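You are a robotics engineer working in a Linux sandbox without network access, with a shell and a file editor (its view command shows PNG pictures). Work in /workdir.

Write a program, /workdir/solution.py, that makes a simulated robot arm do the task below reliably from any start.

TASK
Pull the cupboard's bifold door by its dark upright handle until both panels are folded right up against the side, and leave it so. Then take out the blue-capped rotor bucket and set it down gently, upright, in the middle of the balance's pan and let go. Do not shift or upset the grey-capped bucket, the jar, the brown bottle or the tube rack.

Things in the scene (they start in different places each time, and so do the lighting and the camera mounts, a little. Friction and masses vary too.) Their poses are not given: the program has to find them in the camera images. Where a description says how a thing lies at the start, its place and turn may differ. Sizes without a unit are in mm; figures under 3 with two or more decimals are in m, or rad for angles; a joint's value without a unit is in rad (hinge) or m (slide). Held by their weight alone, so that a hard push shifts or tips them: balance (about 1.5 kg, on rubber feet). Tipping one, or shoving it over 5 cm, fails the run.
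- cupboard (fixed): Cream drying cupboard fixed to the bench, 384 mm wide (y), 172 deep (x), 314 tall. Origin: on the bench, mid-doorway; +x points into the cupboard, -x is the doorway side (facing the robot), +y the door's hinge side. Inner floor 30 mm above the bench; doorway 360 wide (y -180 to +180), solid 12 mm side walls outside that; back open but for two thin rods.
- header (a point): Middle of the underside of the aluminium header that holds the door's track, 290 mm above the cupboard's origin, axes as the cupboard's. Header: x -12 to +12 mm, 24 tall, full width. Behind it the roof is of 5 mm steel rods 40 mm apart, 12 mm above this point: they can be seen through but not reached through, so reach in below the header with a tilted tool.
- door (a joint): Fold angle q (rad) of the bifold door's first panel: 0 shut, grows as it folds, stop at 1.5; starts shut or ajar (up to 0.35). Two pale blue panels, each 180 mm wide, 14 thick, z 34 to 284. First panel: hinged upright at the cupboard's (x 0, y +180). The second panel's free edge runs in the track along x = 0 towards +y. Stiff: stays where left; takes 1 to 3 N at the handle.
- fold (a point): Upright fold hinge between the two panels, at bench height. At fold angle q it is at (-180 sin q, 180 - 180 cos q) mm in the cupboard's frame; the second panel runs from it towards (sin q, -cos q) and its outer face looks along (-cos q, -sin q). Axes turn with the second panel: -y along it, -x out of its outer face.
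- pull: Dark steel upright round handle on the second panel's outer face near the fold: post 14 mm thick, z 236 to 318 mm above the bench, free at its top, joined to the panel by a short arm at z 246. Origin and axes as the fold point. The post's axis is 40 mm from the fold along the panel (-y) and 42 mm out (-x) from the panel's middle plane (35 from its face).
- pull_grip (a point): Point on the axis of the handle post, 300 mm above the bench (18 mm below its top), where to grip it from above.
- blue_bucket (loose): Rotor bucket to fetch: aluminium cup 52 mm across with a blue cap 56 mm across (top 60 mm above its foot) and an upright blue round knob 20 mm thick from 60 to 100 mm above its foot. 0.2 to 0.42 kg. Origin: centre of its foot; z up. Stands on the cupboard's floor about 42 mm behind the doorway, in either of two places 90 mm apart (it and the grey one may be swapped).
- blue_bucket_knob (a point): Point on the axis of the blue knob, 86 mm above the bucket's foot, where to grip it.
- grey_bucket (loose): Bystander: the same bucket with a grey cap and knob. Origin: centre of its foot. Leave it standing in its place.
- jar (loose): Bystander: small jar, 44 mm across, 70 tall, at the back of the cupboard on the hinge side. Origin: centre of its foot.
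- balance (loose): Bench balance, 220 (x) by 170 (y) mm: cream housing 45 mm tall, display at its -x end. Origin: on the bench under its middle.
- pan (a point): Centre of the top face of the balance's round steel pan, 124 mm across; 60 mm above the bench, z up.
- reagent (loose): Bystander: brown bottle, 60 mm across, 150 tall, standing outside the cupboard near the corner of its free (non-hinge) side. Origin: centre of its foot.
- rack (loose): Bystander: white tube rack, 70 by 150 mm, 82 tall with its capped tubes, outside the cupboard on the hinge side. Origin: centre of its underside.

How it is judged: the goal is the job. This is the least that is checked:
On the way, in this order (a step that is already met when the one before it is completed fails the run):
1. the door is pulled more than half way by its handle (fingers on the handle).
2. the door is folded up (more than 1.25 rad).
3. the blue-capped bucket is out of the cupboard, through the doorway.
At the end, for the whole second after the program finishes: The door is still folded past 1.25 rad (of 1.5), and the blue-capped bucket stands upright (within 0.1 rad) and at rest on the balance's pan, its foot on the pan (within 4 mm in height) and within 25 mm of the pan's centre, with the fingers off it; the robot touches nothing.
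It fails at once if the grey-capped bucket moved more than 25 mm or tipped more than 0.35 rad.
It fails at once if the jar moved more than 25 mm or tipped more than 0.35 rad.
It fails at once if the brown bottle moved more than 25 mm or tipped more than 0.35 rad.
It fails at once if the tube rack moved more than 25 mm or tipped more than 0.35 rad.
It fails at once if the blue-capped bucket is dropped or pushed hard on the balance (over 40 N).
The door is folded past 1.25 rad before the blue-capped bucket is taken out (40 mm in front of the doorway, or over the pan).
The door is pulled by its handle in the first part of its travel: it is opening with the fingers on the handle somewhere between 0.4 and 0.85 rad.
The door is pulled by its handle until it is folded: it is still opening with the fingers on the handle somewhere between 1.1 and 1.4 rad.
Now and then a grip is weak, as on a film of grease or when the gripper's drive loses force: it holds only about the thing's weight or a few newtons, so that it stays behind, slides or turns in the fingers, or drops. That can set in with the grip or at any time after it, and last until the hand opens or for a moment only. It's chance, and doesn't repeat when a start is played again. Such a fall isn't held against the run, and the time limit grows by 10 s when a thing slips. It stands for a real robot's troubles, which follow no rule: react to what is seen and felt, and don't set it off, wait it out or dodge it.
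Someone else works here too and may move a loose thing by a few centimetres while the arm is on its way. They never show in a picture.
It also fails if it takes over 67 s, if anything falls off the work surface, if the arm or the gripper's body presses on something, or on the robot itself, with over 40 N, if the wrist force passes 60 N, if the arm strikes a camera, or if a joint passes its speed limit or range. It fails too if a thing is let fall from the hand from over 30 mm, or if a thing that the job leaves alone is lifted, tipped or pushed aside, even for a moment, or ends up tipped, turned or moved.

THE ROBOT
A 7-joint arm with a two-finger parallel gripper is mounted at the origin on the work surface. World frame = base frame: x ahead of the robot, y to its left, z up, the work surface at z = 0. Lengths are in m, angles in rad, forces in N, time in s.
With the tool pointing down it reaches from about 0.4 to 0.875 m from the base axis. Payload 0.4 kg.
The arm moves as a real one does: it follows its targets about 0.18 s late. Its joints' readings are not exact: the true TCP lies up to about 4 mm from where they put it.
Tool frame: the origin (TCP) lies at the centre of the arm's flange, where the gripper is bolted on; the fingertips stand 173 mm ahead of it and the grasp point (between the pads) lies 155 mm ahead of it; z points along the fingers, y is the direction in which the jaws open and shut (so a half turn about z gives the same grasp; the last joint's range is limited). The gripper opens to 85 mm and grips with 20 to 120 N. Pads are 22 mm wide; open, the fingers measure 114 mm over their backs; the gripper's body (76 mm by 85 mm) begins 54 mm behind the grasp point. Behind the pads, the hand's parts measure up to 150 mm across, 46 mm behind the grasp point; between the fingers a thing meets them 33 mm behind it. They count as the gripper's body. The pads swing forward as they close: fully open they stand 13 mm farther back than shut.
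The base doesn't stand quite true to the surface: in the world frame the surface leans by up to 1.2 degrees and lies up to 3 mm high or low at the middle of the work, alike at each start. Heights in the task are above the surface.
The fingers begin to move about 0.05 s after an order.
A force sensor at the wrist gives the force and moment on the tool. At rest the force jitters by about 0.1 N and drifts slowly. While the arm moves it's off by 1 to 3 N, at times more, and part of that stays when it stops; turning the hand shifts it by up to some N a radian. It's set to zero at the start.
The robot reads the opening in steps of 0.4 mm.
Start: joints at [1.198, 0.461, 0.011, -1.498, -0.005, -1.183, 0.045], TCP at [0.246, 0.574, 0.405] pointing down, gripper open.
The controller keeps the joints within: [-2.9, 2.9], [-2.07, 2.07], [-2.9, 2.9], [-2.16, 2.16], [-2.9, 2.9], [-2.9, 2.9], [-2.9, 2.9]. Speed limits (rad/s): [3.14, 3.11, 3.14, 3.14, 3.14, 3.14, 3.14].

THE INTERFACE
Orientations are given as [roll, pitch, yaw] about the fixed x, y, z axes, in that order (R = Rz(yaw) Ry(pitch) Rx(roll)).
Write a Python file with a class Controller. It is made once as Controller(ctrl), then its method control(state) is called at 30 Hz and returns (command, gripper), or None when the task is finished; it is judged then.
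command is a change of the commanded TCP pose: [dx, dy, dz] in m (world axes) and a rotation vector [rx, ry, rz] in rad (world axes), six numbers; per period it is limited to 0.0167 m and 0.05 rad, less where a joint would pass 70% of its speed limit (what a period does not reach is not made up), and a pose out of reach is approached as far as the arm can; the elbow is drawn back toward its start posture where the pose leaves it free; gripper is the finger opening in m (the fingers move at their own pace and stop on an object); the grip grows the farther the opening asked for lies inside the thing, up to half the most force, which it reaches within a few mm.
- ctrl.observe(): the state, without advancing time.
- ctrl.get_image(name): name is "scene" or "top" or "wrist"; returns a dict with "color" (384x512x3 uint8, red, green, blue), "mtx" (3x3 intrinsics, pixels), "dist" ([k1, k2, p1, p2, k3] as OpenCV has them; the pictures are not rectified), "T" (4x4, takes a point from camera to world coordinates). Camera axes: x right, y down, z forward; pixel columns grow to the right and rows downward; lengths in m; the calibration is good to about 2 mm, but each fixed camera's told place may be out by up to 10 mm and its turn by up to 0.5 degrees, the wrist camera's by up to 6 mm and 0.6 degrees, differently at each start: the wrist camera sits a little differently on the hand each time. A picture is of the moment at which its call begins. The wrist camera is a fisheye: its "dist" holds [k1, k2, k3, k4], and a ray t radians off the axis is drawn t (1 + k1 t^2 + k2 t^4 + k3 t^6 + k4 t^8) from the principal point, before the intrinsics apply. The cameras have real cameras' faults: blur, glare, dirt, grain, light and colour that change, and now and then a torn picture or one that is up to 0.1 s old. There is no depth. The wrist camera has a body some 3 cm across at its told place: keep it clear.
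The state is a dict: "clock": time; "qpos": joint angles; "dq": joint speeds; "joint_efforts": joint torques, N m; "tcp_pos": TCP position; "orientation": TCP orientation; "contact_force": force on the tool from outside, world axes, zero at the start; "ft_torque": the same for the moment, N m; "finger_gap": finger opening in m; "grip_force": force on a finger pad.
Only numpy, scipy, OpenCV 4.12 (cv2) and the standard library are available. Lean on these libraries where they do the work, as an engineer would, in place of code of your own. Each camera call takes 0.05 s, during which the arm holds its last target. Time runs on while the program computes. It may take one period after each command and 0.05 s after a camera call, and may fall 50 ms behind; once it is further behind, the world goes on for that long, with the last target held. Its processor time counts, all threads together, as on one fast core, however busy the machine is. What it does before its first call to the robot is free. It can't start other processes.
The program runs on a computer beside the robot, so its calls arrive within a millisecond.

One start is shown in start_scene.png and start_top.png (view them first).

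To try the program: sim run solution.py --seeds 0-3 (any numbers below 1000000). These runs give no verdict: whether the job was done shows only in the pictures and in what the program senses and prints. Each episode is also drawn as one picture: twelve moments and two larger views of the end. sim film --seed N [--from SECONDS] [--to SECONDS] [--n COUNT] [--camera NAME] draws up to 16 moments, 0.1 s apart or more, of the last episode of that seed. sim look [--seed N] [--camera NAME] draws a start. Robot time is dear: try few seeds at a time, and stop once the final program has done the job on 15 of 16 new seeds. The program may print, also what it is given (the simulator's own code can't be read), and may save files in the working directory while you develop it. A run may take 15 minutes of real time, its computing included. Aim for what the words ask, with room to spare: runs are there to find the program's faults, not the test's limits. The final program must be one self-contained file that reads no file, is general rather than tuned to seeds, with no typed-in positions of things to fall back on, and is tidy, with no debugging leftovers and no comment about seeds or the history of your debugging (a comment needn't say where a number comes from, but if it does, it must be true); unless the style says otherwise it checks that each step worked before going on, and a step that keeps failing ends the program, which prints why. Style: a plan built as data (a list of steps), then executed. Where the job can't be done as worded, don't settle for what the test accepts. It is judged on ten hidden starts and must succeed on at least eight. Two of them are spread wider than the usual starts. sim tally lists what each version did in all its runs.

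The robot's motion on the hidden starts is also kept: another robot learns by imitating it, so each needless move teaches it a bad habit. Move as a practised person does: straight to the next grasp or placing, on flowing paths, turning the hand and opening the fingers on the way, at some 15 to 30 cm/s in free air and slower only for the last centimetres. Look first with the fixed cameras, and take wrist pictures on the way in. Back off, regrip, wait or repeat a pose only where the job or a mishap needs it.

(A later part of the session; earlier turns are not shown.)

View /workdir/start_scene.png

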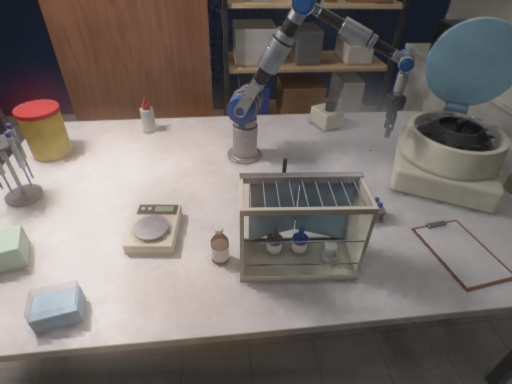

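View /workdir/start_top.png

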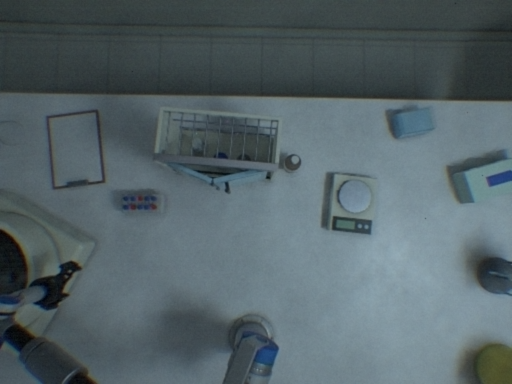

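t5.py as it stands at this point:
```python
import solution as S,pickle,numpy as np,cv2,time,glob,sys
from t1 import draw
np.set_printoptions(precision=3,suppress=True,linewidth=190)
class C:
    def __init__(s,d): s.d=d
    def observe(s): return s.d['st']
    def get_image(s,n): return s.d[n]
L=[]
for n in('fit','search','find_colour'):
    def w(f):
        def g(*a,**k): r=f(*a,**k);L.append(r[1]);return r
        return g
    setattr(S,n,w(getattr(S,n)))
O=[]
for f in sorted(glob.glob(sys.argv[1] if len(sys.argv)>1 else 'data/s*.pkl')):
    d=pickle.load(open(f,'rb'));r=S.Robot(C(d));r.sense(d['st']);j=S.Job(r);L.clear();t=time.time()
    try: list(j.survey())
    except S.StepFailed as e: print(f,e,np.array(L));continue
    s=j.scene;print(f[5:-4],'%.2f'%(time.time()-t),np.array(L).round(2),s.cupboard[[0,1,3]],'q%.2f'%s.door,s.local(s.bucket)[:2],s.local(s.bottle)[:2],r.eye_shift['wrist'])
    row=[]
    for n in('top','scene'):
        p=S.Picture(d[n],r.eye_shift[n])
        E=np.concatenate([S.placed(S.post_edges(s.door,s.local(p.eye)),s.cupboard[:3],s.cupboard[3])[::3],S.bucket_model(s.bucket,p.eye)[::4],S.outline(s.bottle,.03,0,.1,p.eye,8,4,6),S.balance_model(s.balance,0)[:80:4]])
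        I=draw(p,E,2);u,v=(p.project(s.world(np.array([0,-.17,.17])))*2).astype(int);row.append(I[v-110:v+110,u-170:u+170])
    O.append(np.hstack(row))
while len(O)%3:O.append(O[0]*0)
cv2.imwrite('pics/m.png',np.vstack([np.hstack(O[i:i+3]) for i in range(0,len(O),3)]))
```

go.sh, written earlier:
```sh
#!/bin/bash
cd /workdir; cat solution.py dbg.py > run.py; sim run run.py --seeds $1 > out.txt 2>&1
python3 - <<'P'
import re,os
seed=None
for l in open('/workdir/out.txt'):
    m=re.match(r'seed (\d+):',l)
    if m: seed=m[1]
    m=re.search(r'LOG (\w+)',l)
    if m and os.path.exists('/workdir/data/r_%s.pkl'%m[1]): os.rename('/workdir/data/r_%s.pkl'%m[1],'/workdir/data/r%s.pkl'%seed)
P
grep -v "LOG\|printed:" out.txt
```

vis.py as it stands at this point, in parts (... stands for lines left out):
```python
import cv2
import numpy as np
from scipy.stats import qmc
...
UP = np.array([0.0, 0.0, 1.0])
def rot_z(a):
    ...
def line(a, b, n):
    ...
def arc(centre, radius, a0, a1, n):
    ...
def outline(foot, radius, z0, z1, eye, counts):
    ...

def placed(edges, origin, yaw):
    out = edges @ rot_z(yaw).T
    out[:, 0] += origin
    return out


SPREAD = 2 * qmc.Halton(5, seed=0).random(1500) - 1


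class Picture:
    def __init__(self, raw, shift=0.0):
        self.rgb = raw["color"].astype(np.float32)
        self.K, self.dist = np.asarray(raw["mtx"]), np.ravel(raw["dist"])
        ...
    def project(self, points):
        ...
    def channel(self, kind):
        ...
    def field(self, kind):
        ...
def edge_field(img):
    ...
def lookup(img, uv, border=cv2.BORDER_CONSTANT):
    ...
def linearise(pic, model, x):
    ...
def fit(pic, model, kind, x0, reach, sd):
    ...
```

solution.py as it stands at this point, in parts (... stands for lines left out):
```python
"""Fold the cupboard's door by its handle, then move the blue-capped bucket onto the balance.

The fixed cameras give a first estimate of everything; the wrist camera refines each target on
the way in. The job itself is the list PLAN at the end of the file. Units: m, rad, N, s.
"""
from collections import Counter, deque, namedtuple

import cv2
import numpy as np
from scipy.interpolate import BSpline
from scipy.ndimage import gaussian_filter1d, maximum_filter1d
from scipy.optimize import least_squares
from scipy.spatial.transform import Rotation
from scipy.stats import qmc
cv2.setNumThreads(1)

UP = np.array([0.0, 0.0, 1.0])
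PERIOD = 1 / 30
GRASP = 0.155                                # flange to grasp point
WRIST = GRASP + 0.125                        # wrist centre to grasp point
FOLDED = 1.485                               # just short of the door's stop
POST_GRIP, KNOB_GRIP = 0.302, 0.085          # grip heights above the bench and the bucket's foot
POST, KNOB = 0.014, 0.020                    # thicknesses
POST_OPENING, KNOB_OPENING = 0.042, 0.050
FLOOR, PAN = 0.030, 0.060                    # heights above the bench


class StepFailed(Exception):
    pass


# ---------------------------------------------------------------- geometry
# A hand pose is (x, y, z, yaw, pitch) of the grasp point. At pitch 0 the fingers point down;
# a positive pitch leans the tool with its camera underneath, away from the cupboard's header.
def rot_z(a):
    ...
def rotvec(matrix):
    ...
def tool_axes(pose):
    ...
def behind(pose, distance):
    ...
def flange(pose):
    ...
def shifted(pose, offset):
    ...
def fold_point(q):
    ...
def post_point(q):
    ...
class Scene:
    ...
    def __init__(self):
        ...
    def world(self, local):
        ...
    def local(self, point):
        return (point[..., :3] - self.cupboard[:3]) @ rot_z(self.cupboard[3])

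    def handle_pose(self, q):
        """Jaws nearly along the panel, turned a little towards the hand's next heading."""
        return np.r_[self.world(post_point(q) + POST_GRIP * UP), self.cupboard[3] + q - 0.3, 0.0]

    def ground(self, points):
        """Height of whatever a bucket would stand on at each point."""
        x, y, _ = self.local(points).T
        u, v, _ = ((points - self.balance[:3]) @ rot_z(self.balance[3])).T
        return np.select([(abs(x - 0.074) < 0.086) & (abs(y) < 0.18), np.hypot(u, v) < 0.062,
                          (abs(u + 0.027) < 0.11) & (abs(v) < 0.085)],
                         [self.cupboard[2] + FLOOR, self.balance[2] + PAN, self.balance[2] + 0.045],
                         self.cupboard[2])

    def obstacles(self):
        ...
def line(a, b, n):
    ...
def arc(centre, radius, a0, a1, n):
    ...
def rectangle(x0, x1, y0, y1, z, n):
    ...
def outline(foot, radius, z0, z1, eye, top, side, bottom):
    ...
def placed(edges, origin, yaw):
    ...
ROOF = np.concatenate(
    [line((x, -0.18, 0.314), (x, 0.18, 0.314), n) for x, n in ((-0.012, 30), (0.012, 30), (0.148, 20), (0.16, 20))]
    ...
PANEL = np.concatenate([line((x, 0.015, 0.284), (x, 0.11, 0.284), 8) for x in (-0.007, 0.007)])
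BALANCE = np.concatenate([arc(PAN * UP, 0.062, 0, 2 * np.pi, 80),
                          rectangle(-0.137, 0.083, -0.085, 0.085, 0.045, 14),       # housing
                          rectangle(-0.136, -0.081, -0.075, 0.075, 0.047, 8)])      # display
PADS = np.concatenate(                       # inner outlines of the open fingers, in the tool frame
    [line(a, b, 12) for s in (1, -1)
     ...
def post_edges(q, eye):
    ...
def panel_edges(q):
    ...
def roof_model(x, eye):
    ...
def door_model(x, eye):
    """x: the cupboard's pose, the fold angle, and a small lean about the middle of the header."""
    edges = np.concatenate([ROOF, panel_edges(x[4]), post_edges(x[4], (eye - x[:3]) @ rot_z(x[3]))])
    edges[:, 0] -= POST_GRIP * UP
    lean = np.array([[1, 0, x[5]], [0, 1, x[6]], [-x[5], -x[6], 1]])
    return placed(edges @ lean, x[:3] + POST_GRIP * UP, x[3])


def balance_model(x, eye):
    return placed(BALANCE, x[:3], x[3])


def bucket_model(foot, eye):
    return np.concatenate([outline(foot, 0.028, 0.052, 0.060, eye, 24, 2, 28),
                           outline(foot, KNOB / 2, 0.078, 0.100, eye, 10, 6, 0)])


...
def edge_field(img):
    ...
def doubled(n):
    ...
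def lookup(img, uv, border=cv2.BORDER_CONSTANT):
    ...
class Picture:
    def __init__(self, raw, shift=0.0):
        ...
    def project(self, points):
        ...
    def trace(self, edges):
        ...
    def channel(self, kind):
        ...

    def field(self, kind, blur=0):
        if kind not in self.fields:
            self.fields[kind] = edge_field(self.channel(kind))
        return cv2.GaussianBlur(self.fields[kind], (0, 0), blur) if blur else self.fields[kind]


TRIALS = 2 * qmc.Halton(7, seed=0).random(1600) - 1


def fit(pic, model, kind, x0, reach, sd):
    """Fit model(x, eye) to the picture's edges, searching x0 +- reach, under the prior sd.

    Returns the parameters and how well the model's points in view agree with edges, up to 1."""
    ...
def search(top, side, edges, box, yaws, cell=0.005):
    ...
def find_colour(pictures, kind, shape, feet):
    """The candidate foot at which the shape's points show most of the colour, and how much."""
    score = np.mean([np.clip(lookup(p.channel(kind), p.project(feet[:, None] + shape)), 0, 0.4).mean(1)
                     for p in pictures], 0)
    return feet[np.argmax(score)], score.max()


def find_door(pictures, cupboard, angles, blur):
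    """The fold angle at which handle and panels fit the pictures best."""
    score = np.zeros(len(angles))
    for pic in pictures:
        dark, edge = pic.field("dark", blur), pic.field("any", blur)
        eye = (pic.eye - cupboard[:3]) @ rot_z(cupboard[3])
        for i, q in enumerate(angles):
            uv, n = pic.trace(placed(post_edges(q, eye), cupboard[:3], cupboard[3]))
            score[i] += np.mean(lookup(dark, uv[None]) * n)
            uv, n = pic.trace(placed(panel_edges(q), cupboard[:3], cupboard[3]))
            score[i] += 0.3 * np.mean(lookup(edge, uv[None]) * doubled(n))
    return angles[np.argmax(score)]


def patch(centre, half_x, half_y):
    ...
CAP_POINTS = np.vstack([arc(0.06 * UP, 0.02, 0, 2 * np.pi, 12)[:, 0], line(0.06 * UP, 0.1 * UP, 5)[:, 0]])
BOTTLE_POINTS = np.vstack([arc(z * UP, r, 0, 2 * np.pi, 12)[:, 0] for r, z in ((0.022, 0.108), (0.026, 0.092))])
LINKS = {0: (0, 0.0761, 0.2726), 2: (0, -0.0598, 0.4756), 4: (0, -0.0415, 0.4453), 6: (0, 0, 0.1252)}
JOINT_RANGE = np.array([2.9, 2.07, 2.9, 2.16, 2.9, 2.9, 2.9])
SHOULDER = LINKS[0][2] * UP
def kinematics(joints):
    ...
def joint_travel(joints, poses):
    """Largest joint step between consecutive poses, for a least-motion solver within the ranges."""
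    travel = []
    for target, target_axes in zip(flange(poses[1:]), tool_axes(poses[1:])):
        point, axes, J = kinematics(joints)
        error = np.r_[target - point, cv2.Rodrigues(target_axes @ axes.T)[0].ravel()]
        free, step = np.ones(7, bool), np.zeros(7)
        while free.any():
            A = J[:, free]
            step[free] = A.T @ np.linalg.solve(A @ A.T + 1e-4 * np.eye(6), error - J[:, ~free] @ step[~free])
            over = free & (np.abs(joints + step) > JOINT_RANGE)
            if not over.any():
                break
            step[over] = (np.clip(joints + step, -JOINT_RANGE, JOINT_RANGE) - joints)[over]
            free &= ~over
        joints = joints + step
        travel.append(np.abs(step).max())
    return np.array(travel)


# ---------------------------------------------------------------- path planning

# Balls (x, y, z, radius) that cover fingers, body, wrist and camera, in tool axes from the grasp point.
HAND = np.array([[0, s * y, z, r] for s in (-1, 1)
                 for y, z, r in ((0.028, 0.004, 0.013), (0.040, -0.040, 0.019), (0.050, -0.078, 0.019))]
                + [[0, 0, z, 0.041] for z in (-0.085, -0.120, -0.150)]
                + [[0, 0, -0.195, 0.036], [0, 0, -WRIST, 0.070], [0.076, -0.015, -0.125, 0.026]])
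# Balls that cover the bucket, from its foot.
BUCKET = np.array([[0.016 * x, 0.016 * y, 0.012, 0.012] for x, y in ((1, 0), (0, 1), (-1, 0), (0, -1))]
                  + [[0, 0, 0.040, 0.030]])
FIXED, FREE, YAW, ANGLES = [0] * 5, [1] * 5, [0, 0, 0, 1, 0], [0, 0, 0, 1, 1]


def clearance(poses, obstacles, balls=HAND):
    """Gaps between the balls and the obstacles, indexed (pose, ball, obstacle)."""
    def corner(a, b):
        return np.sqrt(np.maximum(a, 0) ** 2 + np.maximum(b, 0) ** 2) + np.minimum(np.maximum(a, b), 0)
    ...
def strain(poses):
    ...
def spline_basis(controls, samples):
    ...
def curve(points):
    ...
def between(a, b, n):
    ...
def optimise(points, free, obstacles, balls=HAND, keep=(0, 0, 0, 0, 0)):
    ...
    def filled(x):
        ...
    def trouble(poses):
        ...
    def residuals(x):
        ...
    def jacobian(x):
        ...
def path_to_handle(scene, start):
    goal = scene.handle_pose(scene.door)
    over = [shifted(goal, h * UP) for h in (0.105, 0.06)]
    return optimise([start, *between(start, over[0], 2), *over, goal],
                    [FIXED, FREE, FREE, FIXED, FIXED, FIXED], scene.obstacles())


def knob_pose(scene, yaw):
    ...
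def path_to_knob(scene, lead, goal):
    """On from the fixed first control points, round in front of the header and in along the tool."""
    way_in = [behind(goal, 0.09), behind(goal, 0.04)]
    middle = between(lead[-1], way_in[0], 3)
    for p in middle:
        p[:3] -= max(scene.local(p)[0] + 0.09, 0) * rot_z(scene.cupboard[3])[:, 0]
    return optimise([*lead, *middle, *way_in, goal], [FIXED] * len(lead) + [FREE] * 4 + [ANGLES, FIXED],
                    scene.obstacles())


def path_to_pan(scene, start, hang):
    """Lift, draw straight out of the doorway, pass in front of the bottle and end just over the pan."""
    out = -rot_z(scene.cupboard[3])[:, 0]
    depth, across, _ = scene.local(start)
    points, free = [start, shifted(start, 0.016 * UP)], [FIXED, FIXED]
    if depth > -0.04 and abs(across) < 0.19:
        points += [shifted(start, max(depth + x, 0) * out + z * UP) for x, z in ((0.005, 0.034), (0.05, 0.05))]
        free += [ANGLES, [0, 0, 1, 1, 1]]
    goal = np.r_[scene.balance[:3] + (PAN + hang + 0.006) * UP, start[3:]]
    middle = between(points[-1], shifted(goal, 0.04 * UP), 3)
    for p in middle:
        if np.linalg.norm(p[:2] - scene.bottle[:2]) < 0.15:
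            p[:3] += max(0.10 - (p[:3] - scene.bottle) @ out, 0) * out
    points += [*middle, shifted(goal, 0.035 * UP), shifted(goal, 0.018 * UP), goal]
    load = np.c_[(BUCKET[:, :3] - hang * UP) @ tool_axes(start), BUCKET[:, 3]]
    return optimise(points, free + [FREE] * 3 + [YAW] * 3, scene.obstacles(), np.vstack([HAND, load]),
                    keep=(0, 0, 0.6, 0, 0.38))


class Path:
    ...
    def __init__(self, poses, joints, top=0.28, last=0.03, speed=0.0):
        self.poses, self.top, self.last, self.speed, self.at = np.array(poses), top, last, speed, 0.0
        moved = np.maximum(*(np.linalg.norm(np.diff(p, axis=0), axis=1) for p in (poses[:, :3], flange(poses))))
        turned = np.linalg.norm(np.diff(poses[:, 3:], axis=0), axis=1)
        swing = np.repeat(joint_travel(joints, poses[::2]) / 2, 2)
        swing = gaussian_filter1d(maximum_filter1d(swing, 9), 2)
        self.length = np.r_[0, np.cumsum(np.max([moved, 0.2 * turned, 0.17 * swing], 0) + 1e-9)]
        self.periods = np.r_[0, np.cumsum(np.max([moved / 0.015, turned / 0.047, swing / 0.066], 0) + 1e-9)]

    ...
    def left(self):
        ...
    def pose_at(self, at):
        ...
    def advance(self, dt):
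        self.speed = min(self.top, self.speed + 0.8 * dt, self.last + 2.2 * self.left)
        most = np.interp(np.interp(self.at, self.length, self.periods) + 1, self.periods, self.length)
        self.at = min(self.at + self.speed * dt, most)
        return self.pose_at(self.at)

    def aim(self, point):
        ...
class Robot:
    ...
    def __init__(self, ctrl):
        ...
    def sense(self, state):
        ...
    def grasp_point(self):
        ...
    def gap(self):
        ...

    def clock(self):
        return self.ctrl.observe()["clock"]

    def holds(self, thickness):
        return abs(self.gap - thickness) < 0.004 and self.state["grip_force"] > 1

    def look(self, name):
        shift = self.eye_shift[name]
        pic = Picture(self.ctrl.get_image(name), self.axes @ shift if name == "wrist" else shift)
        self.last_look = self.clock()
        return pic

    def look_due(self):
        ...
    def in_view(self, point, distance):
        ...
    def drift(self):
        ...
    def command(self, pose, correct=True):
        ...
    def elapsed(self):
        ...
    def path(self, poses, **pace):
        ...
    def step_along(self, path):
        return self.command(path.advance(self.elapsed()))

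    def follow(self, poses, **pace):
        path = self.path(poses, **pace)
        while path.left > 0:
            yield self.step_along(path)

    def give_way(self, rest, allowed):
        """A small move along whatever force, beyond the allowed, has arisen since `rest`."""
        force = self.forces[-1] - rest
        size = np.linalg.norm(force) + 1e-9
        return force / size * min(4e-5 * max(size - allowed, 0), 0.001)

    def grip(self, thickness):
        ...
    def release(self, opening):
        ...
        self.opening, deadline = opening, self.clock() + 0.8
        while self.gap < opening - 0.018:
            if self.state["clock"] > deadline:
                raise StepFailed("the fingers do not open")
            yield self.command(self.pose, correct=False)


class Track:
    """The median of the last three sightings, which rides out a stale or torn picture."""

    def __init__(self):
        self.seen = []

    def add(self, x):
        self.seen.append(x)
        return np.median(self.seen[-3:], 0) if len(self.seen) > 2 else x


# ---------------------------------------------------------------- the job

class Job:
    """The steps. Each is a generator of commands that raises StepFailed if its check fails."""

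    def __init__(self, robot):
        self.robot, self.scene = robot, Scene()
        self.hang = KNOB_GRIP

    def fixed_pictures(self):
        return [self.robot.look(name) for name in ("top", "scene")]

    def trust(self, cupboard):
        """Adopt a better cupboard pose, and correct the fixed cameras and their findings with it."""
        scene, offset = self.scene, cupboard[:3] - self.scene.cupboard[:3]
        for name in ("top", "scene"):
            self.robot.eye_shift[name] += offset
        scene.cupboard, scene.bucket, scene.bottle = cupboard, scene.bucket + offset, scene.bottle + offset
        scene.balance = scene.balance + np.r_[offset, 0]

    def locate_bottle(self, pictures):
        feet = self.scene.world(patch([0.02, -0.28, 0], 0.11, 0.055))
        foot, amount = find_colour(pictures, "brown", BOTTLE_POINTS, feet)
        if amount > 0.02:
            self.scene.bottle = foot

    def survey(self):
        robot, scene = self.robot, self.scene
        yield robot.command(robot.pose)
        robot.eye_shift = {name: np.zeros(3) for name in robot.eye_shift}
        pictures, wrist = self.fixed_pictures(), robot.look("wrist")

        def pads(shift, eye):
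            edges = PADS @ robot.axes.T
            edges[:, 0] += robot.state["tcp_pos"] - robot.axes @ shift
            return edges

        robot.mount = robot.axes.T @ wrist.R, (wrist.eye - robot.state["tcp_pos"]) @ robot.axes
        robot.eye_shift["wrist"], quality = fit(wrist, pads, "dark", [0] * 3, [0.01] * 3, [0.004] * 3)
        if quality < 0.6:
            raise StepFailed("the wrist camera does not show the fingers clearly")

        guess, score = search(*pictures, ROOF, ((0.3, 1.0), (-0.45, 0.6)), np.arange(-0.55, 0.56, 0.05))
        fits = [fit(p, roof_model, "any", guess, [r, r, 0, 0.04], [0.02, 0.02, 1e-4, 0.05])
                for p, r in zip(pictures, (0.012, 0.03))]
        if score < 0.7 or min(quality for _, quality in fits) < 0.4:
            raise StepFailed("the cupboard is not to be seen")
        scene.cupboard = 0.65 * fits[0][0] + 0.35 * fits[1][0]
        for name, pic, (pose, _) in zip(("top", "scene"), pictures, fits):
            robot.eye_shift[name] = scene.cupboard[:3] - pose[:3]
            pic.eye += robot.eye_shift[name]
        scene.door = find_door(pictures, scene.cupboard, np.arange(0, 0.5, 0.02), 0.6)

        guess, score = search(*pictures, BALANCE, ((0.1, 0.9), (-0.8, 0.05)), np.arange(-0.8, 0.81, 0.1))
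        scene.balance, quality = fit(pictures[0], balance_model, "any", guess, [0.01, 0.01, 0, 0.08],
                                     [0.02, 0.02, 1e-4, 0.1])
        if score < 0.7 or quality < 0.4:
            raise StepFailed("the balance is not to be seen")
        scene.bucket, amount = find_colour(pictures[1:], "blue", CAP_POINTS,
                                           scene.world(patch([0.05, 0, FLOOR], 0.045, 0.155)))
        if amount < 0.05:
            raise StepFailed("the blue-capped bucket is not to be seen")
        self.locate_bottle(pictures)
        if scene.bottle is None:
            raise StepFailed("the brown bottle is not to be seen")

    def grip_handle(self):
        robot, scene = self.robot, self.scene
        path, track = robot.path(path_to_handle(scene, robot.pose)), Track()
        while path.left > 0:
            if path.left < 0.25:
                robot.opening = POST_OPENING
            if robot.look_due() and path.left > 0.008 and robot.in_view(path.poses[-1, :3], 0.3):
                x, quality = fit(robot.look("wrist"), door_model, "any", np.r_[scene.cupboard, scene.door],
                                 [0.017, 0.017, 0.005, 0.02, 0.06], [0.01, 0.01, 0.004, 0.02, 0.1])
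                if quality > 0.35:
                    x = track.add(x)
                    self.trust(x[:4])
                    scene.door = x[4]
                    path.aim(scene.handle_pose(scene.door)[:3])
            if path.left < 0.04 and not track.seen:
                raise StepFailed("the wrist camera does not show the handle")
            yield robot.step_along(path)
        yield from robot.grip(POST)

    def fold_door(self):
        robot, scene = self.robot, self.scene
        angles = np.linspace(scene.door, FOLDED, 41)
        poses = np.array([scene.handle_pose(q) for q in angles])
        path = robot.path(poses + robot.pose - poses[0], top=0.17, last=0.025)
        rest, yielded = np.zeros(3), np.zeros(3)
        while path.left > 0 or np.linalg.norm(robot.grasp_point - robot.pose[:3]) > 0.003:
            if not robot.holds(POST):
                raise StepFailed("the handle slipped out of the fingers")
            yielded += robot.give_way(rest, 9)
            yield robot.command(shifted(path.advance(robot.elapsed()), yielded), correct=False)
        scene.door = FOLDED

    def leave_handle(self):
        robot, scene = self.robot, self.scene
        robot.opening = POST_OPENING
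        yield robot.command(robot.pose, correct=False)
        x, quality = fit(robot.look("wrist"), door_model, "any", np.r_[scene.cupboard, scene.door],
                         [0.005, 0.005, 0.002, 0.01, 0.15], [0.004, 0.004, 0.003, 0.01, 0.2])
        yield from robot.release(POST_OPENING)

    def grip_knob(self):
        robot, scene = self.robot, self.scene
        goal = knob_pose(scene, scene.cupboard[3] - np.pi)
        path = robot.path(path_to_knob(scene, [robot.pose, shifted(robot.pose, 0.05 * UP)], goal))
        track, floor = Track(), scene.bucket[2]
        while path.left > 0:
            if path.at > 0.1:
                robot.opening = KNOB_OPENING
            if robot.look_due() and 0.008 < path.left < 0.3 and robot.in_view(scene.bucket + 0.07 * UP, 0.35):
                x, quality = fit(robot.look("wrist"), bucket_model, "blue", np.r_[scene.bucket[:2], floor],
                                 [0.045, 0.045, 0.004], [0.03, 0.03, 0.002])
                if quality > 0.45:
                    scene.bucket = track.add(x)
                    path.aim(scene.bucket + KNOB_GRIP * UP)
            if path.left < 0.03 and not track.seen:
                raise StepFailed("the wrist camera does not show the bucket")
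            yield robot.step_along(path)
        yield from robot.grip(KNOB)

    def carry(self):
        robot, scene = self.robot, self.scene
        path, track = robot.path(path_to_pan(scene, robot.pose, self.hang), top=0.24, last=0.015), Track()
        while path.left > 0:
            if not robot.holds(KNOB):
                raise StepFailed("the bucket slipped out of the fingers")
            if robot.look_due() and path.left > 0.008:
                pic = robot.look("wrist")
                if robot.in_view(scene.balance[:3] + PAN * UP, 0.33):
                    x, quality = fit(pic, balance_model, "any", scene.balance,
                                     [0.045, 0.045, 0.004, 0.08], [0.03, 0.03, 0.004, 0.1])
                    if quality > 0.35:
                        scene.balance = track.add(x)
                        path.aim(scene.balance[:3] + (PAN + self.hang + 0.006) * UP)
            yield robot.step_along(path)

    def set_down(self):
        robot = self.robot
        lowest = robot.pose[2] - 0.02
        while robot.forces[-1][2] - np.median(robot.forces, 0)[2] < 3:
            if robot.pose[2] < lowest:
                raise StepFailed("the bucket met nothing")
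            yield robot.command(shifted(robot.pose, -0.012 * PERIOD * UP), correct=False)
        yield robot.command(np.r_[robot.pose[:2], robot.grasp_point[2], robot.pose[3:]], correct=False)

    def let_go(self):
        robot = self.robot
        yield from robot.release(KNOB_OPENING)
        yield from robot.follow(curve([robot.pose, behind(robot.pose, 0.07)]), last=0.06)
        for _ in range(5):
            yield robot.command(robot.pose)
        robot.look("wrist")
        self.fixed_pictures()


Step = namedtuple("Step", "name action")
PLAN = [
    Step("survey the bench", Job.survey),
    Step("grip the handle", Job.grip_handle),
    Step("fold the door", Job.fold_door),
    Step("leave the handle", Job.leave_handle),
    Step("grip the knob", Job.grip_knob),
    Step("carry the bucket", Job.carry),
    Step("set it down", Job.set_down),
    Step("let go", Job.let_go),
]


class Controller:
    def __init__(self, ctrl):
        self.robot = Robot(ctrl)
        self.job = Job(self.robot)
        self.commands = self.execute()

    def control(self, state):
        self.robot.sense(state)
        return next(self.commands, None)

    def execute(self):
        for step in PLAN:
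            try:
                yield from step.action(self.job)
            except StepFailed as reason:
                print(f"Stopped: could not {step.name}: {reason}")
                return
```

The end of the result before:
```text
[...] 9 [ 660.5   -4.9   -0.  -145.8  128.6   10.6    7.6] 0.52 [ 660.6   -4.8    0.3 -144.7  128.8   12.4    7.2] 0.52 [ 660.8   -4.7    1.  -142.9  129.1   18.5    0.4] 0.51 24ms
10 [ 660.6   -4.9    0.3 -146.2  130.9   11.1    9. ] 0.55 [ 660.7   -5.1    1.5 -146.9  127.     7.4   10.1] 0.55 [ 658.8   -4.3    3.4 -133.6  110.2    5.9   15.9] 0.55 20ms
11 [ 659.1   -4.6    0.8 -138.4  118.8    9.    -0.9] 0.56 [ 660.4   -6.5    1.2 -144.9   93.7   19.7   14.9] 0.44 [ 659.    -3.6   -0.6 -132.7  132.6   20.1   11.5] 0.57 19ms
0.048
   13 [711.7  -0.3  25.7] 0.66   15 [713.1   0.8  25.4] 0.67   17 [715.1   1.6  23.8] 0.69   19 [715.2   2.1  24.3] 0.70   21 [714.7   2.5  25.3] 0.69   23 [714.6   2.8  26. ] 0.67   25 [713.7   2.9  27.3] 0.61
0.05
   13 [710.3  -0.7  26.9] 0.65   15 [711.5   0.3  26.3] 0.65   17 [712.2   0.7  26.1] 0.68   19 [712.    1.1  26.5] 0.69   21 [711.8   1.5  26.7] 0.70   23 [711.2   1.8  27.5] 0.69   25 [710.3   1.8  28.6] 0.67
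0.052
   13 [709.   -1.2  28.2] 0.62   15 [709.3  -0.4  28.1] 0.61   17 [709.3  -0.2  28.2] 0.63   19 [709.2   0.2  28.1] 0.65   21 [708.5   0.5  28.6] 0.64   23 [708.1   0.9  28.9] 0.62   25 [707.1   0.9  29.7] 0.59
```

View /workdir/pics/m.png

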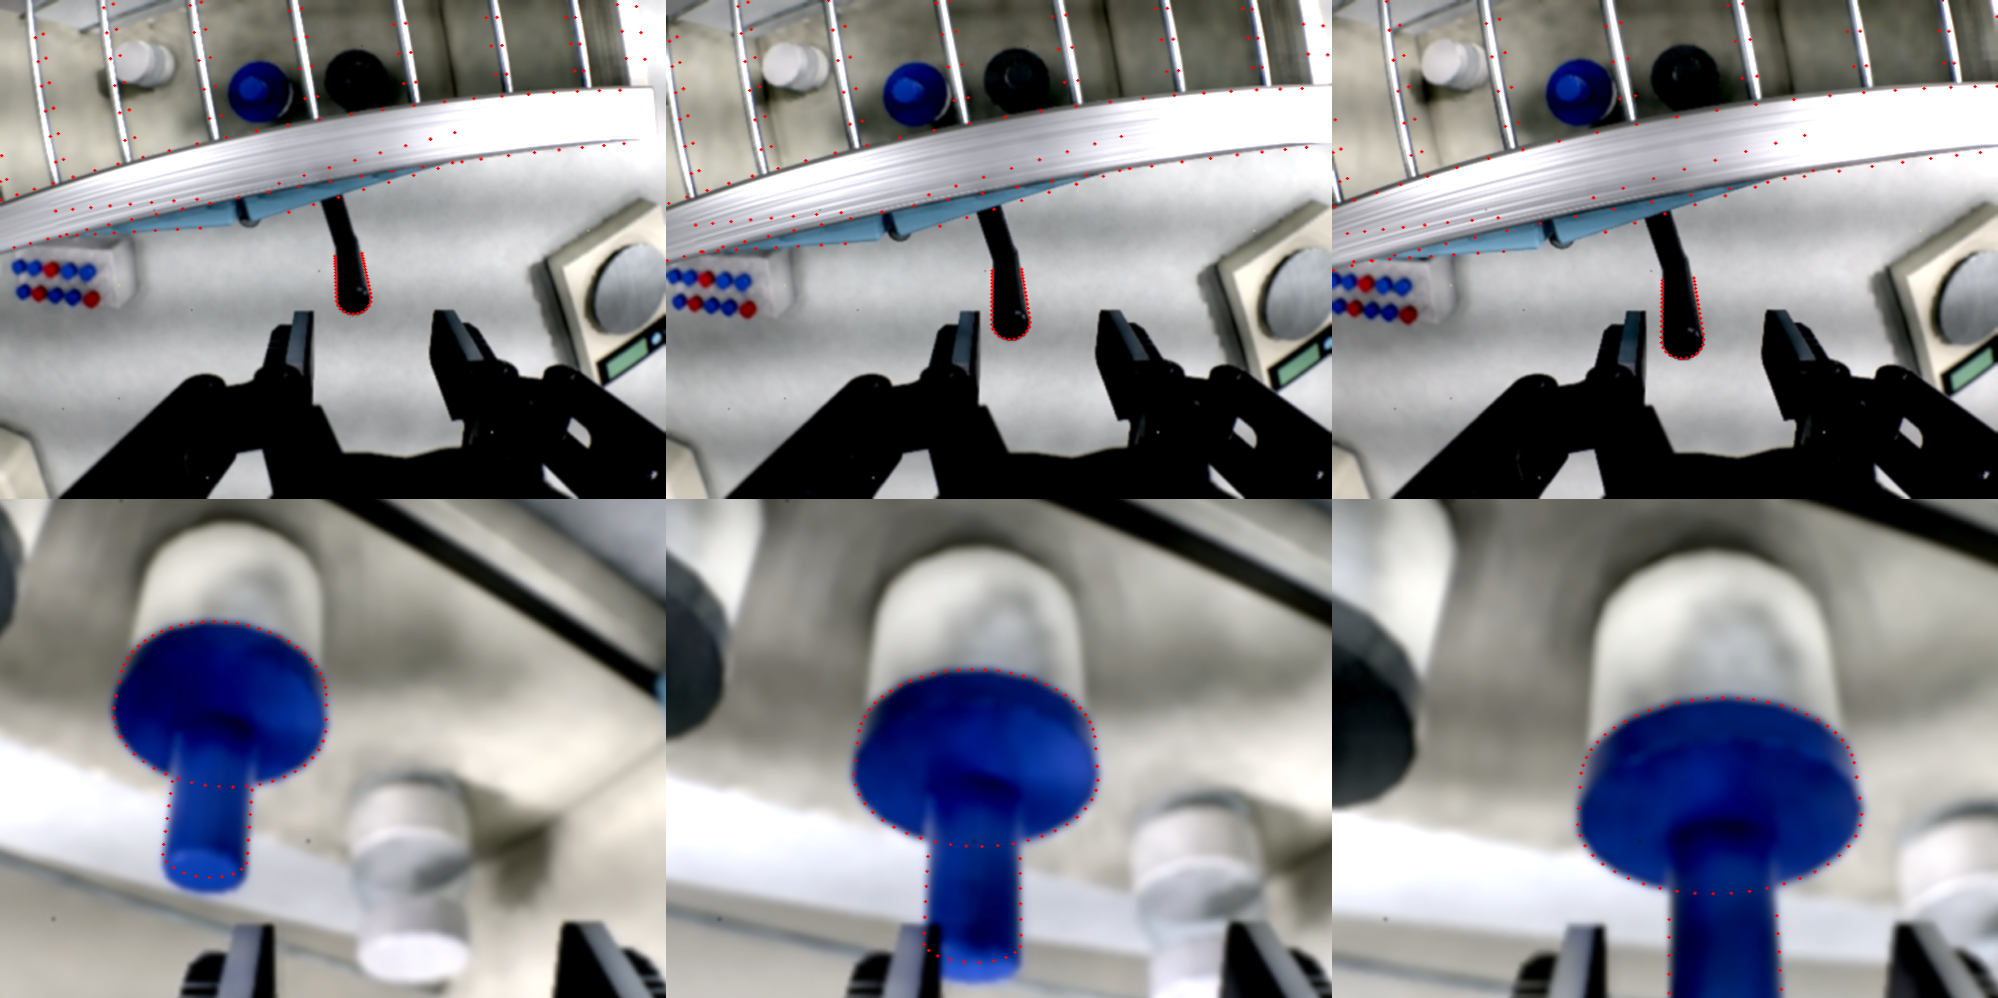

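```bash
cd /workdir; python3 - <<'E'
s=open('solution.py').read()
s=s.replace("qmc.Halton(7,","qmc.Halton(5,")
a=s.index('    """x: the cupboard');b=s.index('def balance_model')
s=s[:a]+'''    """x: the cupboard's pose, then the fold angle."""
    post = post_edges(x[4], (eye - x[:3]) @ rot_z(x[3]))
    return placed(np.concatenate([ROOF, panel_edges(x[4]), post]), x[:3], x[3])


'''+s[b:]
s=s.replace("0.028, 0.052, 0.060, eye","0.028, 0.049, 0.058, eye")
s=s.replace("POST_GRIP, KNOB_GRIP = 0.302, 0.085","POST_GRIP, KNOB_GRIP = 0.302, 0.086")
s=s.replace("""    over = [shifted(goal, h * UP) for h in (0.105, 0.06)]
    return optimise([start, *between(start, over[0], 2), *over, goal],
                    [FIXED, FREE, FREE, FIXED, FIXED, FIXED], scene.obstacles())
""","""    over = [shifted(goal, h * UP) for h in (0.11, 0.06)]
    if np.linalg.norm(start[:3] - goal[:3]) < 0.2:
        return curve([start, over[1], goal])
    return optimise([start, *between(start, over[0], 2), *over, goal],
                    [FIXED, PLACE, PLACE, FIXED, FIXED, FIXED], scene.obstacles())
""")
s=s.replace("FIXED, FREE, YAW, ANGLES = [0] * 5, [1] * 5, [0, 0, 0, 1, 0], [0, 0, 0, 1, 1]","# Which of a control point's five values the optimiser may change.\nFIXED, FREE, PLACE, YAW, ANGLES = [0] * 5, [1] * 5, [1, 1, 1, 0, 0], [0, 0, 0, 1, 0], [0, 0, 0, 1, 1]")
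a=s.index('class Track')
s=s[:a]+'''class Track:
    """The median of the latest sightings, which rides out a stale or torn picture."""

    def __init__(self, *known, memory=3):
        self.seen, self.count = deque(known, maxlen=memory), 0

    def add(self, x):
        self.seen.append(x)
        self.count += 1
        return np.median(self.seen, 0)


# ---------------------------------------------------------------- the job

class Job:
    """The steps. Each is a generator of commands that raises StepFailed if its check fails."""

    def __init__(self, robot):
        self.robot, self.scene = robot, Scene()
        self.pan_bias = {}                   # per fixed camera: its error about the balance
        self.handle_seen = False
        self.hang = KNOB_GRIP                # from the grasp point down to the held bucket's foot

    # ---- looking

    def trust(self, cupboard):
        """Adopt a better cupboard pose, and correct the fixed cameras and their findings with it."""
        scene, offset = self.scene, cupboard[:3] - self.scene.cupboard[:3]
        for name in FIXED_CAMERAS:
            self.robot.eye_shift[name] += offset
        scene.cupboard, scene.bucket, scene.bottle = cupboard, scene.bucket + offset, scene.bottle + offset
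        scene.balance = scene.balance + np.r_[offset, 0]

    def locate_bottle(self, pictures):
        feet = self.scene.world(patch([0.02, -0.28, 0], 0.11, 0.055))
        foot, amount = find_colour(pictures, "brown", BOTTLE_POINTS, feet)
        if amount > 0.02:
            self.scene.bottle = foot

    def sight_balance(self, name, pic):
        """The balance's pose as this picture shows it, or None."""
        bias = self.pan_bias.get(name, 0.0)
        guess = np.r_[self.scene.balance[:2], self.scene.cupboard[2], self.scene.balance[3]] + bias
        x, quality = fit(pic, balance_model, "any", guess, [0.05, 0.05, 0, 0.15],
                         [0.03, 0.03, 0.001 if name == "wrist" else 1e-5, 0.1])
        return x - bias if quality > (0.3 if name == "wrist" else 0.45) else None

    def sight_bucket(self, pic, guess):
        """The foot of the standing bucket as this wrist picture shows it, or None."""
        foot = np.r_[guess[:2], self.scene.ground(guess[None])]
        x, quality = fit(pic, bucket_model, "blue", foot, [0.05, 0.05, 0.003], [0.03, 0.03, 0.001])
        return x if quality > 0.45 else None

    def survey(self):
        robot, scene = self.robot, self.scene
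        yield robot.command(robot.pose)
        robot.eye_shift = {name: np.zeros(3) for name in robot.eye_shift}
        pictures, wrist = [robot.look(name) for name in FIXED_CAMERAS], robot.look("wrist")

        def pads(shift, eye):
            edges = PADS @ robot.axes.T
            edges[:, 0] += robot.state["tcp_pos"] - robot.axes @ shift
            return edges

        robot.mount = robot.axes.T @ wrist.R, (wrist.eye - robot.state["tcp_pos"]) @ robot.axes
        robot.eye_shift["wrist"], quality = fit(wrist, pads, "dark", [0] * 3, [0.01] * 3, [0.004] * 3)
        if quality < 0.5:
            raise StepFailed("the wrist camera does not show the fingers clearly")

        guess, score = search(*pictures, ROOF, ((0.3, 1.0), (-0.45, 0.6)), np.arange(-0.55, 0.56, 0.05))
        fits = [fit(p, roof_model, "any", guess, [r, r, 0, 0.04], [0.02, 0.02, 1e-5, 0.05])
                for p, r in zip(pictures, (0.012, 0.03))]
        if score < 0.7 or min(quality for _, quality in fits) < 0.25:
            raise StepFailed("the cupboard is not to be seen")
        scene.cupboard = 0.65 * fits[0][0] + 0.35 * fits[1][0]
        for name, pic, (pose, _) in zip(FIXED_CAMERAS, pictures, fits):
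            robot.eye_shift[name] = scene.cupboard[:3] - pose[:3]
            pic.eye += robot.eye_shift[name]
        scene.door = find_door(pictures, scene.cupboard, np.arange(0, 0.5, 0.02))

        scene.balance, score = search(*pictures, BALANCE, ((0.1, 0.9), (-0.8, 0.05)), np.arange(-0.8, 0.81, 0.1))
        self.pan_bias = {}
        above, aside = (self.sight_balance(name, pic) for name, pic in zip(FIXED_CAMERAS, pictures))
        if score < 0.7 or above is None:
            raise StepFailed("the balance is not to be seen")
        scene.balance, self.pan_bias = above, {"scene": 0.0 if aside is None else aside - above}
        scene.bucket, amount = find_colour(pictures[1:], "blue", CAP_POINTS,
                                           scene.world(patch([0.05, 0, FLOOR], 0.045, 0.155)))
        if amount < 0.05:
            raise StepFailed("the blue-capped bucket is not to be seen")
        self.locate_bottle(pictures)
        if scene.bottle is None:
            raise StepFailed("the brown bottle is not to be seen")

    # ---- the door

    def grip_handle(self):
        robot, scene = self.robot, self.scene
        path, track = robot.path(path_to_handle(scene, robot.pose)), Track(memory=5)
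        guess, doubt = np.r_[scene.cupboard, scene.door], 0.25 if self.handle_seen else 1.0
        reach = np.r_[doubt * np.array([0.018, 0.018, 0.005, 0.02]), 0.05]
        while path.left > 0:
            if path.left < 0.25:
                robot.opening = POST_OPENING
            post = path.poses[-1, :3]
            header = scene.world(np.array([0.0, scene.local(post)[1], 0.314]))
            if (robot.look_due() and path.left > 0.008 and robot.in_view(post, 0.3)
                    and (self.handle_seen or robot.in_view(header, 0.3))):
                x, quality = fit(robot.look("wrist"), door_model, "any", guess, reach, 0.3 * reach)
                if quality > 0.3:
                    x = track.add(x)
                    self.trust(x[:4])
                    scene.door = x[4]
                    path.aim(scene.handle_pose(scene.door)[:3])
            if path.left < 0.025 and not track.count:
                raise StepFailed("the wrist camera does not show the handle")
            yield robot.step_along(path)
        self.handle_seen = True
        yield from robot.grip(POST)

    def fold_door(self):
        robot, scene = self.robot, self.scene
        angles = np.linspace(scene.door, FOLDED, 41)
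        poses = np.array([scene.handle_pose(q) for q in angles])
        path = robot.path(poses + robot.pose - poses[0], top=0.19, last=0.05)
        yielded, settled = np.zeros(3), 0
        while settled < 6:
            if not robot.holds(POST):
                raise StepFailed("the handle slipped out of the fingers")
            scene.door = angles[np.argmin(np.linalg.norm(path.poses[:, :3] + yielded - robot.grasp_point, axis=1))]
            settled += path.left <= 0
            yielded += robot.give_way(0.0, 9)
            yield robot.command(shifted(path.advance(robot.elapsed()), yielded), correct=False)
        if np.linalg.norm(robot.grasp_point - poses[-1, :3]) > 0.02:
            raise StepFailed("the door does not fold all the way")
        scene.door = FOLDED

    def leave_handle(self):
        yield from self.robot.release(POST_OPENING)

    def find_handle_again(self):
        robot, scene = self.robot, self.scene
        yield from robot.release(POST_OPENING)
        clear = robot.pose.copy()
        clear[2] = scene.cupboard[2] + POST_GRIP + 0.065
        yield from robot.follow(curve([robot.pose, clear]), last=0.08)
        yield from robot.settle()
        pictures = [robot.look(name) for name in ("wrist", *FIXED_CAMERAS)]
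        scene.door = find_door(pictures, scene.cupboard, np.arange(0, min(scene.door + 0.15, 1.5), 0.02))

    # ---- the bucket

    def grip_knob(self):
        robot, scene = self.robot, self.scene
        from_door = robot.pose[4] < 0.1
        heading = scene.cupboard[3] - np.pi if from_door or scene.in_cupboard(scene.bucket) else robot.pose[3]
        lead = [robot.pose, shifted(robot.pose, 0.05 * UP)] if from_door else [robot.pose]
        path = robot.path(path_to_knob(scene, lead, knob_pose(scene, heading)))
        track, planned_for = Track(scene.bucket), scene.bucket
        while path.left > 0:
            if path.at > 0.1 or not from_door:
                robot.opening = KNOB_OPENING
            if robot.look_due() and 0.008 < path.left < 0.35 and robot.in_view(scene.bucket + 0.07 * UP, 0.35):
                x = self.sight_bucket(robot.look("wrist"), scene.bucket)
                if x is not None:
                    scene.bucket = track.add(x)
                    path.wary = np.linalg.norm(x - scene.bucket) > 0.012
                    if np.linalg.norm(scene.bucket - planned_for) > 0.018 and not path.wary:
                        lead = [robot.pose, path.pose_at(path.at + min(0.15 * path.speed, 0.2 * path.left))]
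                        path = robot.path(path_to_knob(scene, lead, knob_pose(scene, heading)), speed=path.speed)
                        planned_for = scene.bucket
                    path.aim(scene.bucket + KNOB_GRIP * UP)
            if path.left < 0.02 and not track.count:
                raise StepFailed("the wrist camera does not show the bucket standing")
            yield robot.step_along(path)
        yield from robot.grip(KNOB)
        self.hang = robot.grasp_point[2] - scene.bucket[2]

    def carry(self):
        robot, scene = self.robot, self.scene
        gripped, top = robot.look("wrist"), robot.look("top")
        foot = np.r_[robot.grasp_point[:2], scene.bucket[2]]
        seat, _ = fit(gripped, bucket_model, "blue", foot, [0.008, 0.008, 0.002], [0.005, 0.005, 0.001])
        self.locate_bottle([top])
        x = self.sight_balance("top", top)
        scene.balance = scene.balance if x is None else x
        path = robot.path(path_to_pan(scene, robot.pose, self.hang), top=0.25, last=0.015)
        pan, slip, hang = Track(scene.balance, scene.balance), Track(0.0, 0.0), self.hang
        cameras = cycle(("wrist", "fixed"))
        while path.left > 0 and not (path.left < 0.02 and robot.touching()):
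            if not robot.holds(KNOB):
                raise StepFailed("the bucket slipped out of the fingers")
            if robot.look_due() and path.left > 0.008:
                near = robot.in_view(scene.balance[:3] + PAN * UP, 0.3)
                name = "wrist" if near or next(cameras) == "wrist" else "top" if path.left > 0.3 else "scene"
                pic = robot.look(name)
                x = self.sight_balance(name, pic) if near or name != "wrist" else None
                if x is not None:
                    scene.balance = pan.add(x)
                if name == "wrist":
                    pic.R, pic.eye = gripped.R, gripped.eye
                    x, quality = fit(pic, bucket_model, "blue", seat - (self.hang - hang) * UP,
                                     [0.002, 0.002, 0.02], [2e-4, 2e-4, 0.02])
                    if quality > 0.3:
                        self.hang = hang + slip.add(seat[2] - x[2])
                path.aim(scene.balance[:3] + (PAN + self.hang + HOVER) * UP)
            yield robot.step_along(path)

    def set_down(self):
        robot = self.robot
        lowest = robot.pose[2] - HOVER - 0.015
        while not robot.touching():
            if not robot.holds(KNOB):
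                raise StepFailed("the bucket slipped out of the fingers")
            if robot.pose[2] < lowest:
                raise StepFailed("the bucket met nothing")
            yield robot.command(shifted(robot.pose, -0.016 * PERIOD * UP), correct=False)

    def let_go(self):
        robot, scene = self.robot, self.scene
        scene.bucket = robot.grasp_point - self.hang * UP
        yield from robot.release(KNOB_OPENING)
        yield from robot.follow(curve([robot.pose, behind(robot.pose, 0.06)]), last=0.08)
        for _ in range(3):
            yield from robot.settle()
            pic = robot.look("wrist")
            foot, balance = self.sight_bucket(pic, scene.bucket), self.sight_balance("wrist", pic)
            if foot is not None:
                scene.bucket, scene.balance = foot, scene.balance if balance is None else balance
                if np.linalg.norm(foot[:2] - scene.balance[:2]) < 0.016:
                    return
        raise StepFailed("the bucket does not stand in the middle of the pan")

    def find_bucket_again(self):
        robot, scene = self.robot, self.scene
        if robot.holds(KNOB):
            yield from self.set_down()
        below = robot.grasp_point
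        yield from robot.release(KNOB_OPENING)
        yield from robot.follow(curve([robot.pose, behind(robot.pose, 0.04)]), last=0.08)
        yield from robot.settle()
        feet = patch(below, 0.15, 0.15)
        feet[:, 2] = scene.ground(feet)
        pictures = [robot.look(name) for name in ("wrist", *FIXED_CAMERAS)]
        scene.bucket, amount = find_colour(pictures, "blue", CAP_POINTS, feet)
        if amount < 0.04:
            raise StepFailed("the bucket is not to be seen")


# When a step fails, its remedy is carried out and the plan is taken up again at the step `resume`.
Step = namedtuple("Step", "name action remedy resume")
PLAN = [
    Step("survey the bench", Job.survey, None, "survey the bench"),
    Step("grip the handle", Job.grip_handle, Job.find_handle_again, "grip the handle"),
    Step("fold the door", Job.fold_door, Job.find_handle_again, "grip the handle"),
    Step("leave the handle", Job.leave_handle, None, "leave the handle"),
    Step("grip the knob", Job.grip_knob, Job.find_bucket_again, "grip the knob"),
    Step("carry the bucket", Job.carry, Job.find_bucket_again, "grip the knob"),
    Step("set the bucket down", Job.set_down, Job.find_bucket_again, "grip the knob"),
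    Step("let go", Job.let_go, Job.find_bucket_again, "grip the knob"),
]
TRIES = 4


class Controller:
    def __init__(self, ctrl):
        self.robot = Robot(ctrl)
        self.job = Job(self.robot)
        self.commands = self.execute()

    def control(self, state):
        self.robot.sense(state)
        return next(self.commands, None)

    def execute(self):
        names, failures = [step.name for step in PLAN], Counter()
        index, remedy = 0, None
        while index < len(PLAN):
            step = PLAN[index]
            try:
                if remedy:
                    yield from remedy(self.job)
                yield from step.action(self.job)
                index, remedy = index + 1, None
            except StepFailed as reason:
                failures[step.name] += 1
                if failures[step.name] == TRIES:
                    print(f"Stopped: could not {step.name} in {TRIES} tries: {reason}.")
                    return
                print(f"Could not {step.name}: {reason}. Trying again.")
                index, remedy = names.index(step.resume), step.remedy
'''
s=s.replace("from collections import Counter, deque, namedtuple\n","from collections import Counter, deque, namedtuple\nfrom itertools import cycle\n")
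s=s.replace("# heights above the bench\n","# heights above the bench\nHOVER = 0.006                                # from this height the bucket is lowered by feel\nFIXED_CAMERAS = (\"top\", \"scene\")\n")
s=s.replace("(PAN + hang + 0.006)","(PAN + hang + HOVER)")
s=s.replace("def find_door(pictures, cupboard, angles, blur):","def find_door(pictures, cupboard, angles):").replace("""        dark, edge = pic.field("dark", blur)""","""        blur = 0.002 * pic.K[0, 0] / (pic.eye[2] - POST_GRIP)
        dark, edge = pic.field("dark", blur)""")
s=s.replace('''    def ground(self, points):
        """Height of whatever a bucket would stand on at each point."""
        x, y, _ = self.local(points).T
''','''    def in_cupboard(self, points):
        x, y, _ = self.local(points).T
        return (abs(x - 0.074) < 0.086) & (abs(y) < 0.18)

    def ground(self, points):
        """Height of whatever a bucket would stand on at each point."""
''').replace("np.select([(abs(x - 0.074) < 0.086) & (abs(y) < 0.18), np","np.select([self.in_cupboard(points), np")
s=s.replace("last, speed, 0.0\n","last, speed, 0.0\n        self.wary = False                    # set while the target seems to have moved\n")
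s=s.replace("        self.speed = min(self.top, self.speed + 0.8 * dt, self.last + 2.2 * self.left)\n","        eased = max(self.speed - 1.5 * dt, 0.01) if self.wary and self.left < 0.12 else self.speed + 0.8 * dt\n        self.speed = min(self.top, eased, self.last + 2.2 * self.left)\n")
s=s.replace('''    def look(self, name):''','''    def touching(self):
        """Whether something has just begun to press upwards on the hand."""
        return self.forces[-1][2] - np.median(self.forces, 0)[2] > 3

    def look(self, name):''')
s=s.replace('''    def give_way(self''','''    def settle(self):
        for _ in range(4):
            yield self.command(self.pose)

    def give_way(self''')
s=s.replace("""    middle = between(lead[-1], way_in[0], 3)
    for p in middle:
""","""    if np.linalg.norm(lead[-1][:3] - goal[:3]) < 0.13:
        return optimise([*lead, behind(goal, 0.05), behind(goal, 0.03), goal],
                        [FIXED] * len(lead) + [FREE, ANGLES, FIXED], scene.obstacles())
    middle = between(lead[-1], way_in[0], 3)
    for p in middle if scene.in_cupboard(goal) else []:
""")
open('solution.py','w').write(s)
E
python3 t5.py; ./go.sh 11; ./go.sh 18;  ./go.sh 0
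```

```text
s0 0.32 [0.74 1.33 0.63 0.59 1.51 0.71 0.61 0.17 0.09] [ 0.532  0.103 -0.189] q0.30 [ 0.037 -0.079] [ 0.046 -0.243] [ 0.004 -0.001  0.002]
s1 0.31 [0.91 1.3  0.5  0.7  1.5  0.69 0.59 0.12 0.09] [0.64  0.188 0.182] q0.10 [0.045 0.013] [ 0.026 -0.235] [0.004 0.004 0.001]
s10 0.30 [0.88 1.34 0.57 0.67 1.47 0.67 0.6  0.19 0.06] [ 0.561 -0.044 -0.142] q0.18 [ 0.037 -0.075] [ 0.006 -0.231] [ 0.005  0.004 -0.003]
s11 0.32 [0.93 1.38 0.65 0.67 1.38 0.53 0.74 0.17 0.09] [ 0.477  0.16  -0.185] q0.04 [ 0.049 -0.079] [ 0.038 -0.247] [ 0.006 -0.001 -0.001]
s12 0.39 [0.94 1.47 0.74 0.66 1.59 0.79 0.61 0.2  0.08] [ 0.662  0.001 -0.133] q0.10 [0.045 0.013] [ 0.07  -0.231] [-0.001  0.001  0.004]
s13 0.38 [0.83 1.3  0.66 0.64 1.55 0.7  0.57 0.2  0.14] [ 0.537  0.168 -0.096] q0.04 [ 0.049 -0.075] [ 0.074 -0.247] [ 0.001 -0.003  0.003]
s14 0.32 [0.92 1.09 0.58 0.52 1.38 0.58 0.64 0.25 0.11] [0.596 0.123 0.154] q0.16 [0.045 0.017] [ 0.038 -0.247] [ 0.004 -0.001  0.001]
s15 0.30 [0.94 1.13 0.57 0.49 1.49 0.66 0.61 0.18 0.05] [ 0.527  0.043 -0.177] q0.20 [ 0.029 -0.071] [ 0.022 -0.227] [0.    0.006 0.004]
s16 0.29 [0.92 1.15 0.67 0.48 1.59 0.85 0.66 0.13 0.08] [ 0.513  0.106 -0.058] q0.22 [0.045 0.013] [ 0.03  -0.247] [0.004 0.001 0.004]
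s17 0.41 [0.84 1.18 0.51 0.61 1.47 0.66 0.61 0.16 0.09] [ 0.647 -0.023 -0.051] q0.06 [0.041 0.013] [ 0.038 -0.247] [-0.002  0.002  0.004]
s18 0.30 [0.91 1.35 0.6  0.69 1.5  0.62 0.69 0.14 0.09] [ 0.586  0.184 -0.168] q0.32 [0.045 0.013] [ 0.054 -0.255] [ 0.005 -0.     0.004]
s19 0.34 [0.9  1.36 0.69 0.51 1.54 0.79 0.66 0.18 0.1 ] [ 0.527  0.193 -0.166] q0.10 [0.049 0.017] [ 0.05  -0.247] [0.003 0.004 0.   ]
s20 0.32 [0.9  1.38 0.66 0.67 1.49 0.69 0.77 0.2  0.1 ] [0.541 0.088 0.01 ] q0.14 [0.037 0.017] [ 0.034 -0.255] [0.001 0.    0.002]
s21 0.31 [0.94 1.12 0.58 0.51 1.54 0.64 0.67 0.13 0.11] [ 0.608  0.013 -0.164] q0.24 [ 0.045 -0.075] [ 0.018 -0.255] [-0.001  0.     0.002]
s22 0.32 [0.89 1.18 0.61 0.49 1.47 0.66 0.62 0.21 0.13] [0.515 0.088 0.057] q0.00 [0.025 0.013] [-0.026 -0.247] [ 0.003 -0.    -0.002]
s23 0.30 [0.9  1.26 0.71 0.49 1.5  0.59 0.68 0.23 0.07] [ 0.57  -0.003 -0.154] q0.24 [0.029 0.017] [ 0.018 -0.231] [ 0.002 -0.     0.005]
s24 0.30 [0.89 1.44 0.72 0.67 1.56 0.68 0.62 0.19 0.14] [0.551 0.159 0.003] q0.20 [ 0.049 -0.075] [ 0.046 -0.251] [-0.003  0.005 -0.002]
s25 0.30 [0.88 1.24 0.65 0.6  1.52 0.67 0.62 0.17 0.05] [ 0.626  0.081 -0.05 ] q0.00 [ 0.041 -0.071] [ 0.046 -0.243] [0.004 0.004 0.001]
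seed 11: ran (19.82 s, 0.39 s of it while the program computed)
  peaks (forces smoothed over 0.04 s; joint_speed as a share of its limit): {'wrist_N': 19.17, 'joint_speed': 0.39}
    0.0 survey the bench | 0.0 grip the handle | 3.6 fold the door | 5.7 leave the handle | 5.8 grip the knob | 11.5 carry the bucket | 16.8 set the bucket down | 17.6 let go
seed 11 drawn, picture: /workdir/pics/film_22_11.png
1 run
seed 18: ran (17.08 s, 0.55 s of it while the program computed)
  peaks (forces smoothed over 0.04 s; joint_speed as a share of its limit): {'wrist_N': 22.28, 'joint_speed': 0.38}; upsets: ['balance was moved 35 mm at 12.6 s']
    0.0 survey the bench | 0.0 grip the handle | 3.5 fold the door | 5.3 leave the handle | 5.5 grip the knob | 9.8 carry the bucket | 13.9 set the bucket down | 14.8 let go
seed 18 drawn, picture: /workdir/pics/film_23_18.png
1 run
seed 0: ran (18.61 s, 0.51 s of it while the program computed)
  peaks (forces smoothed over 0.04 s; joint_speed as a share of its limit): {'wrist_N': 21.77, 'joint_speed': 0.37}
    0.0 survey the bench | 0.0 grip the handle | 3.8 fold the door | 5.6 leave the handle | 5.8 grip the knob | 10.8 carry the bucket | 15.4 set the bucket down | 16.4 let go
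seed 0 drawn, picture: /workdir/pics/film_24_0.png
1 run
```

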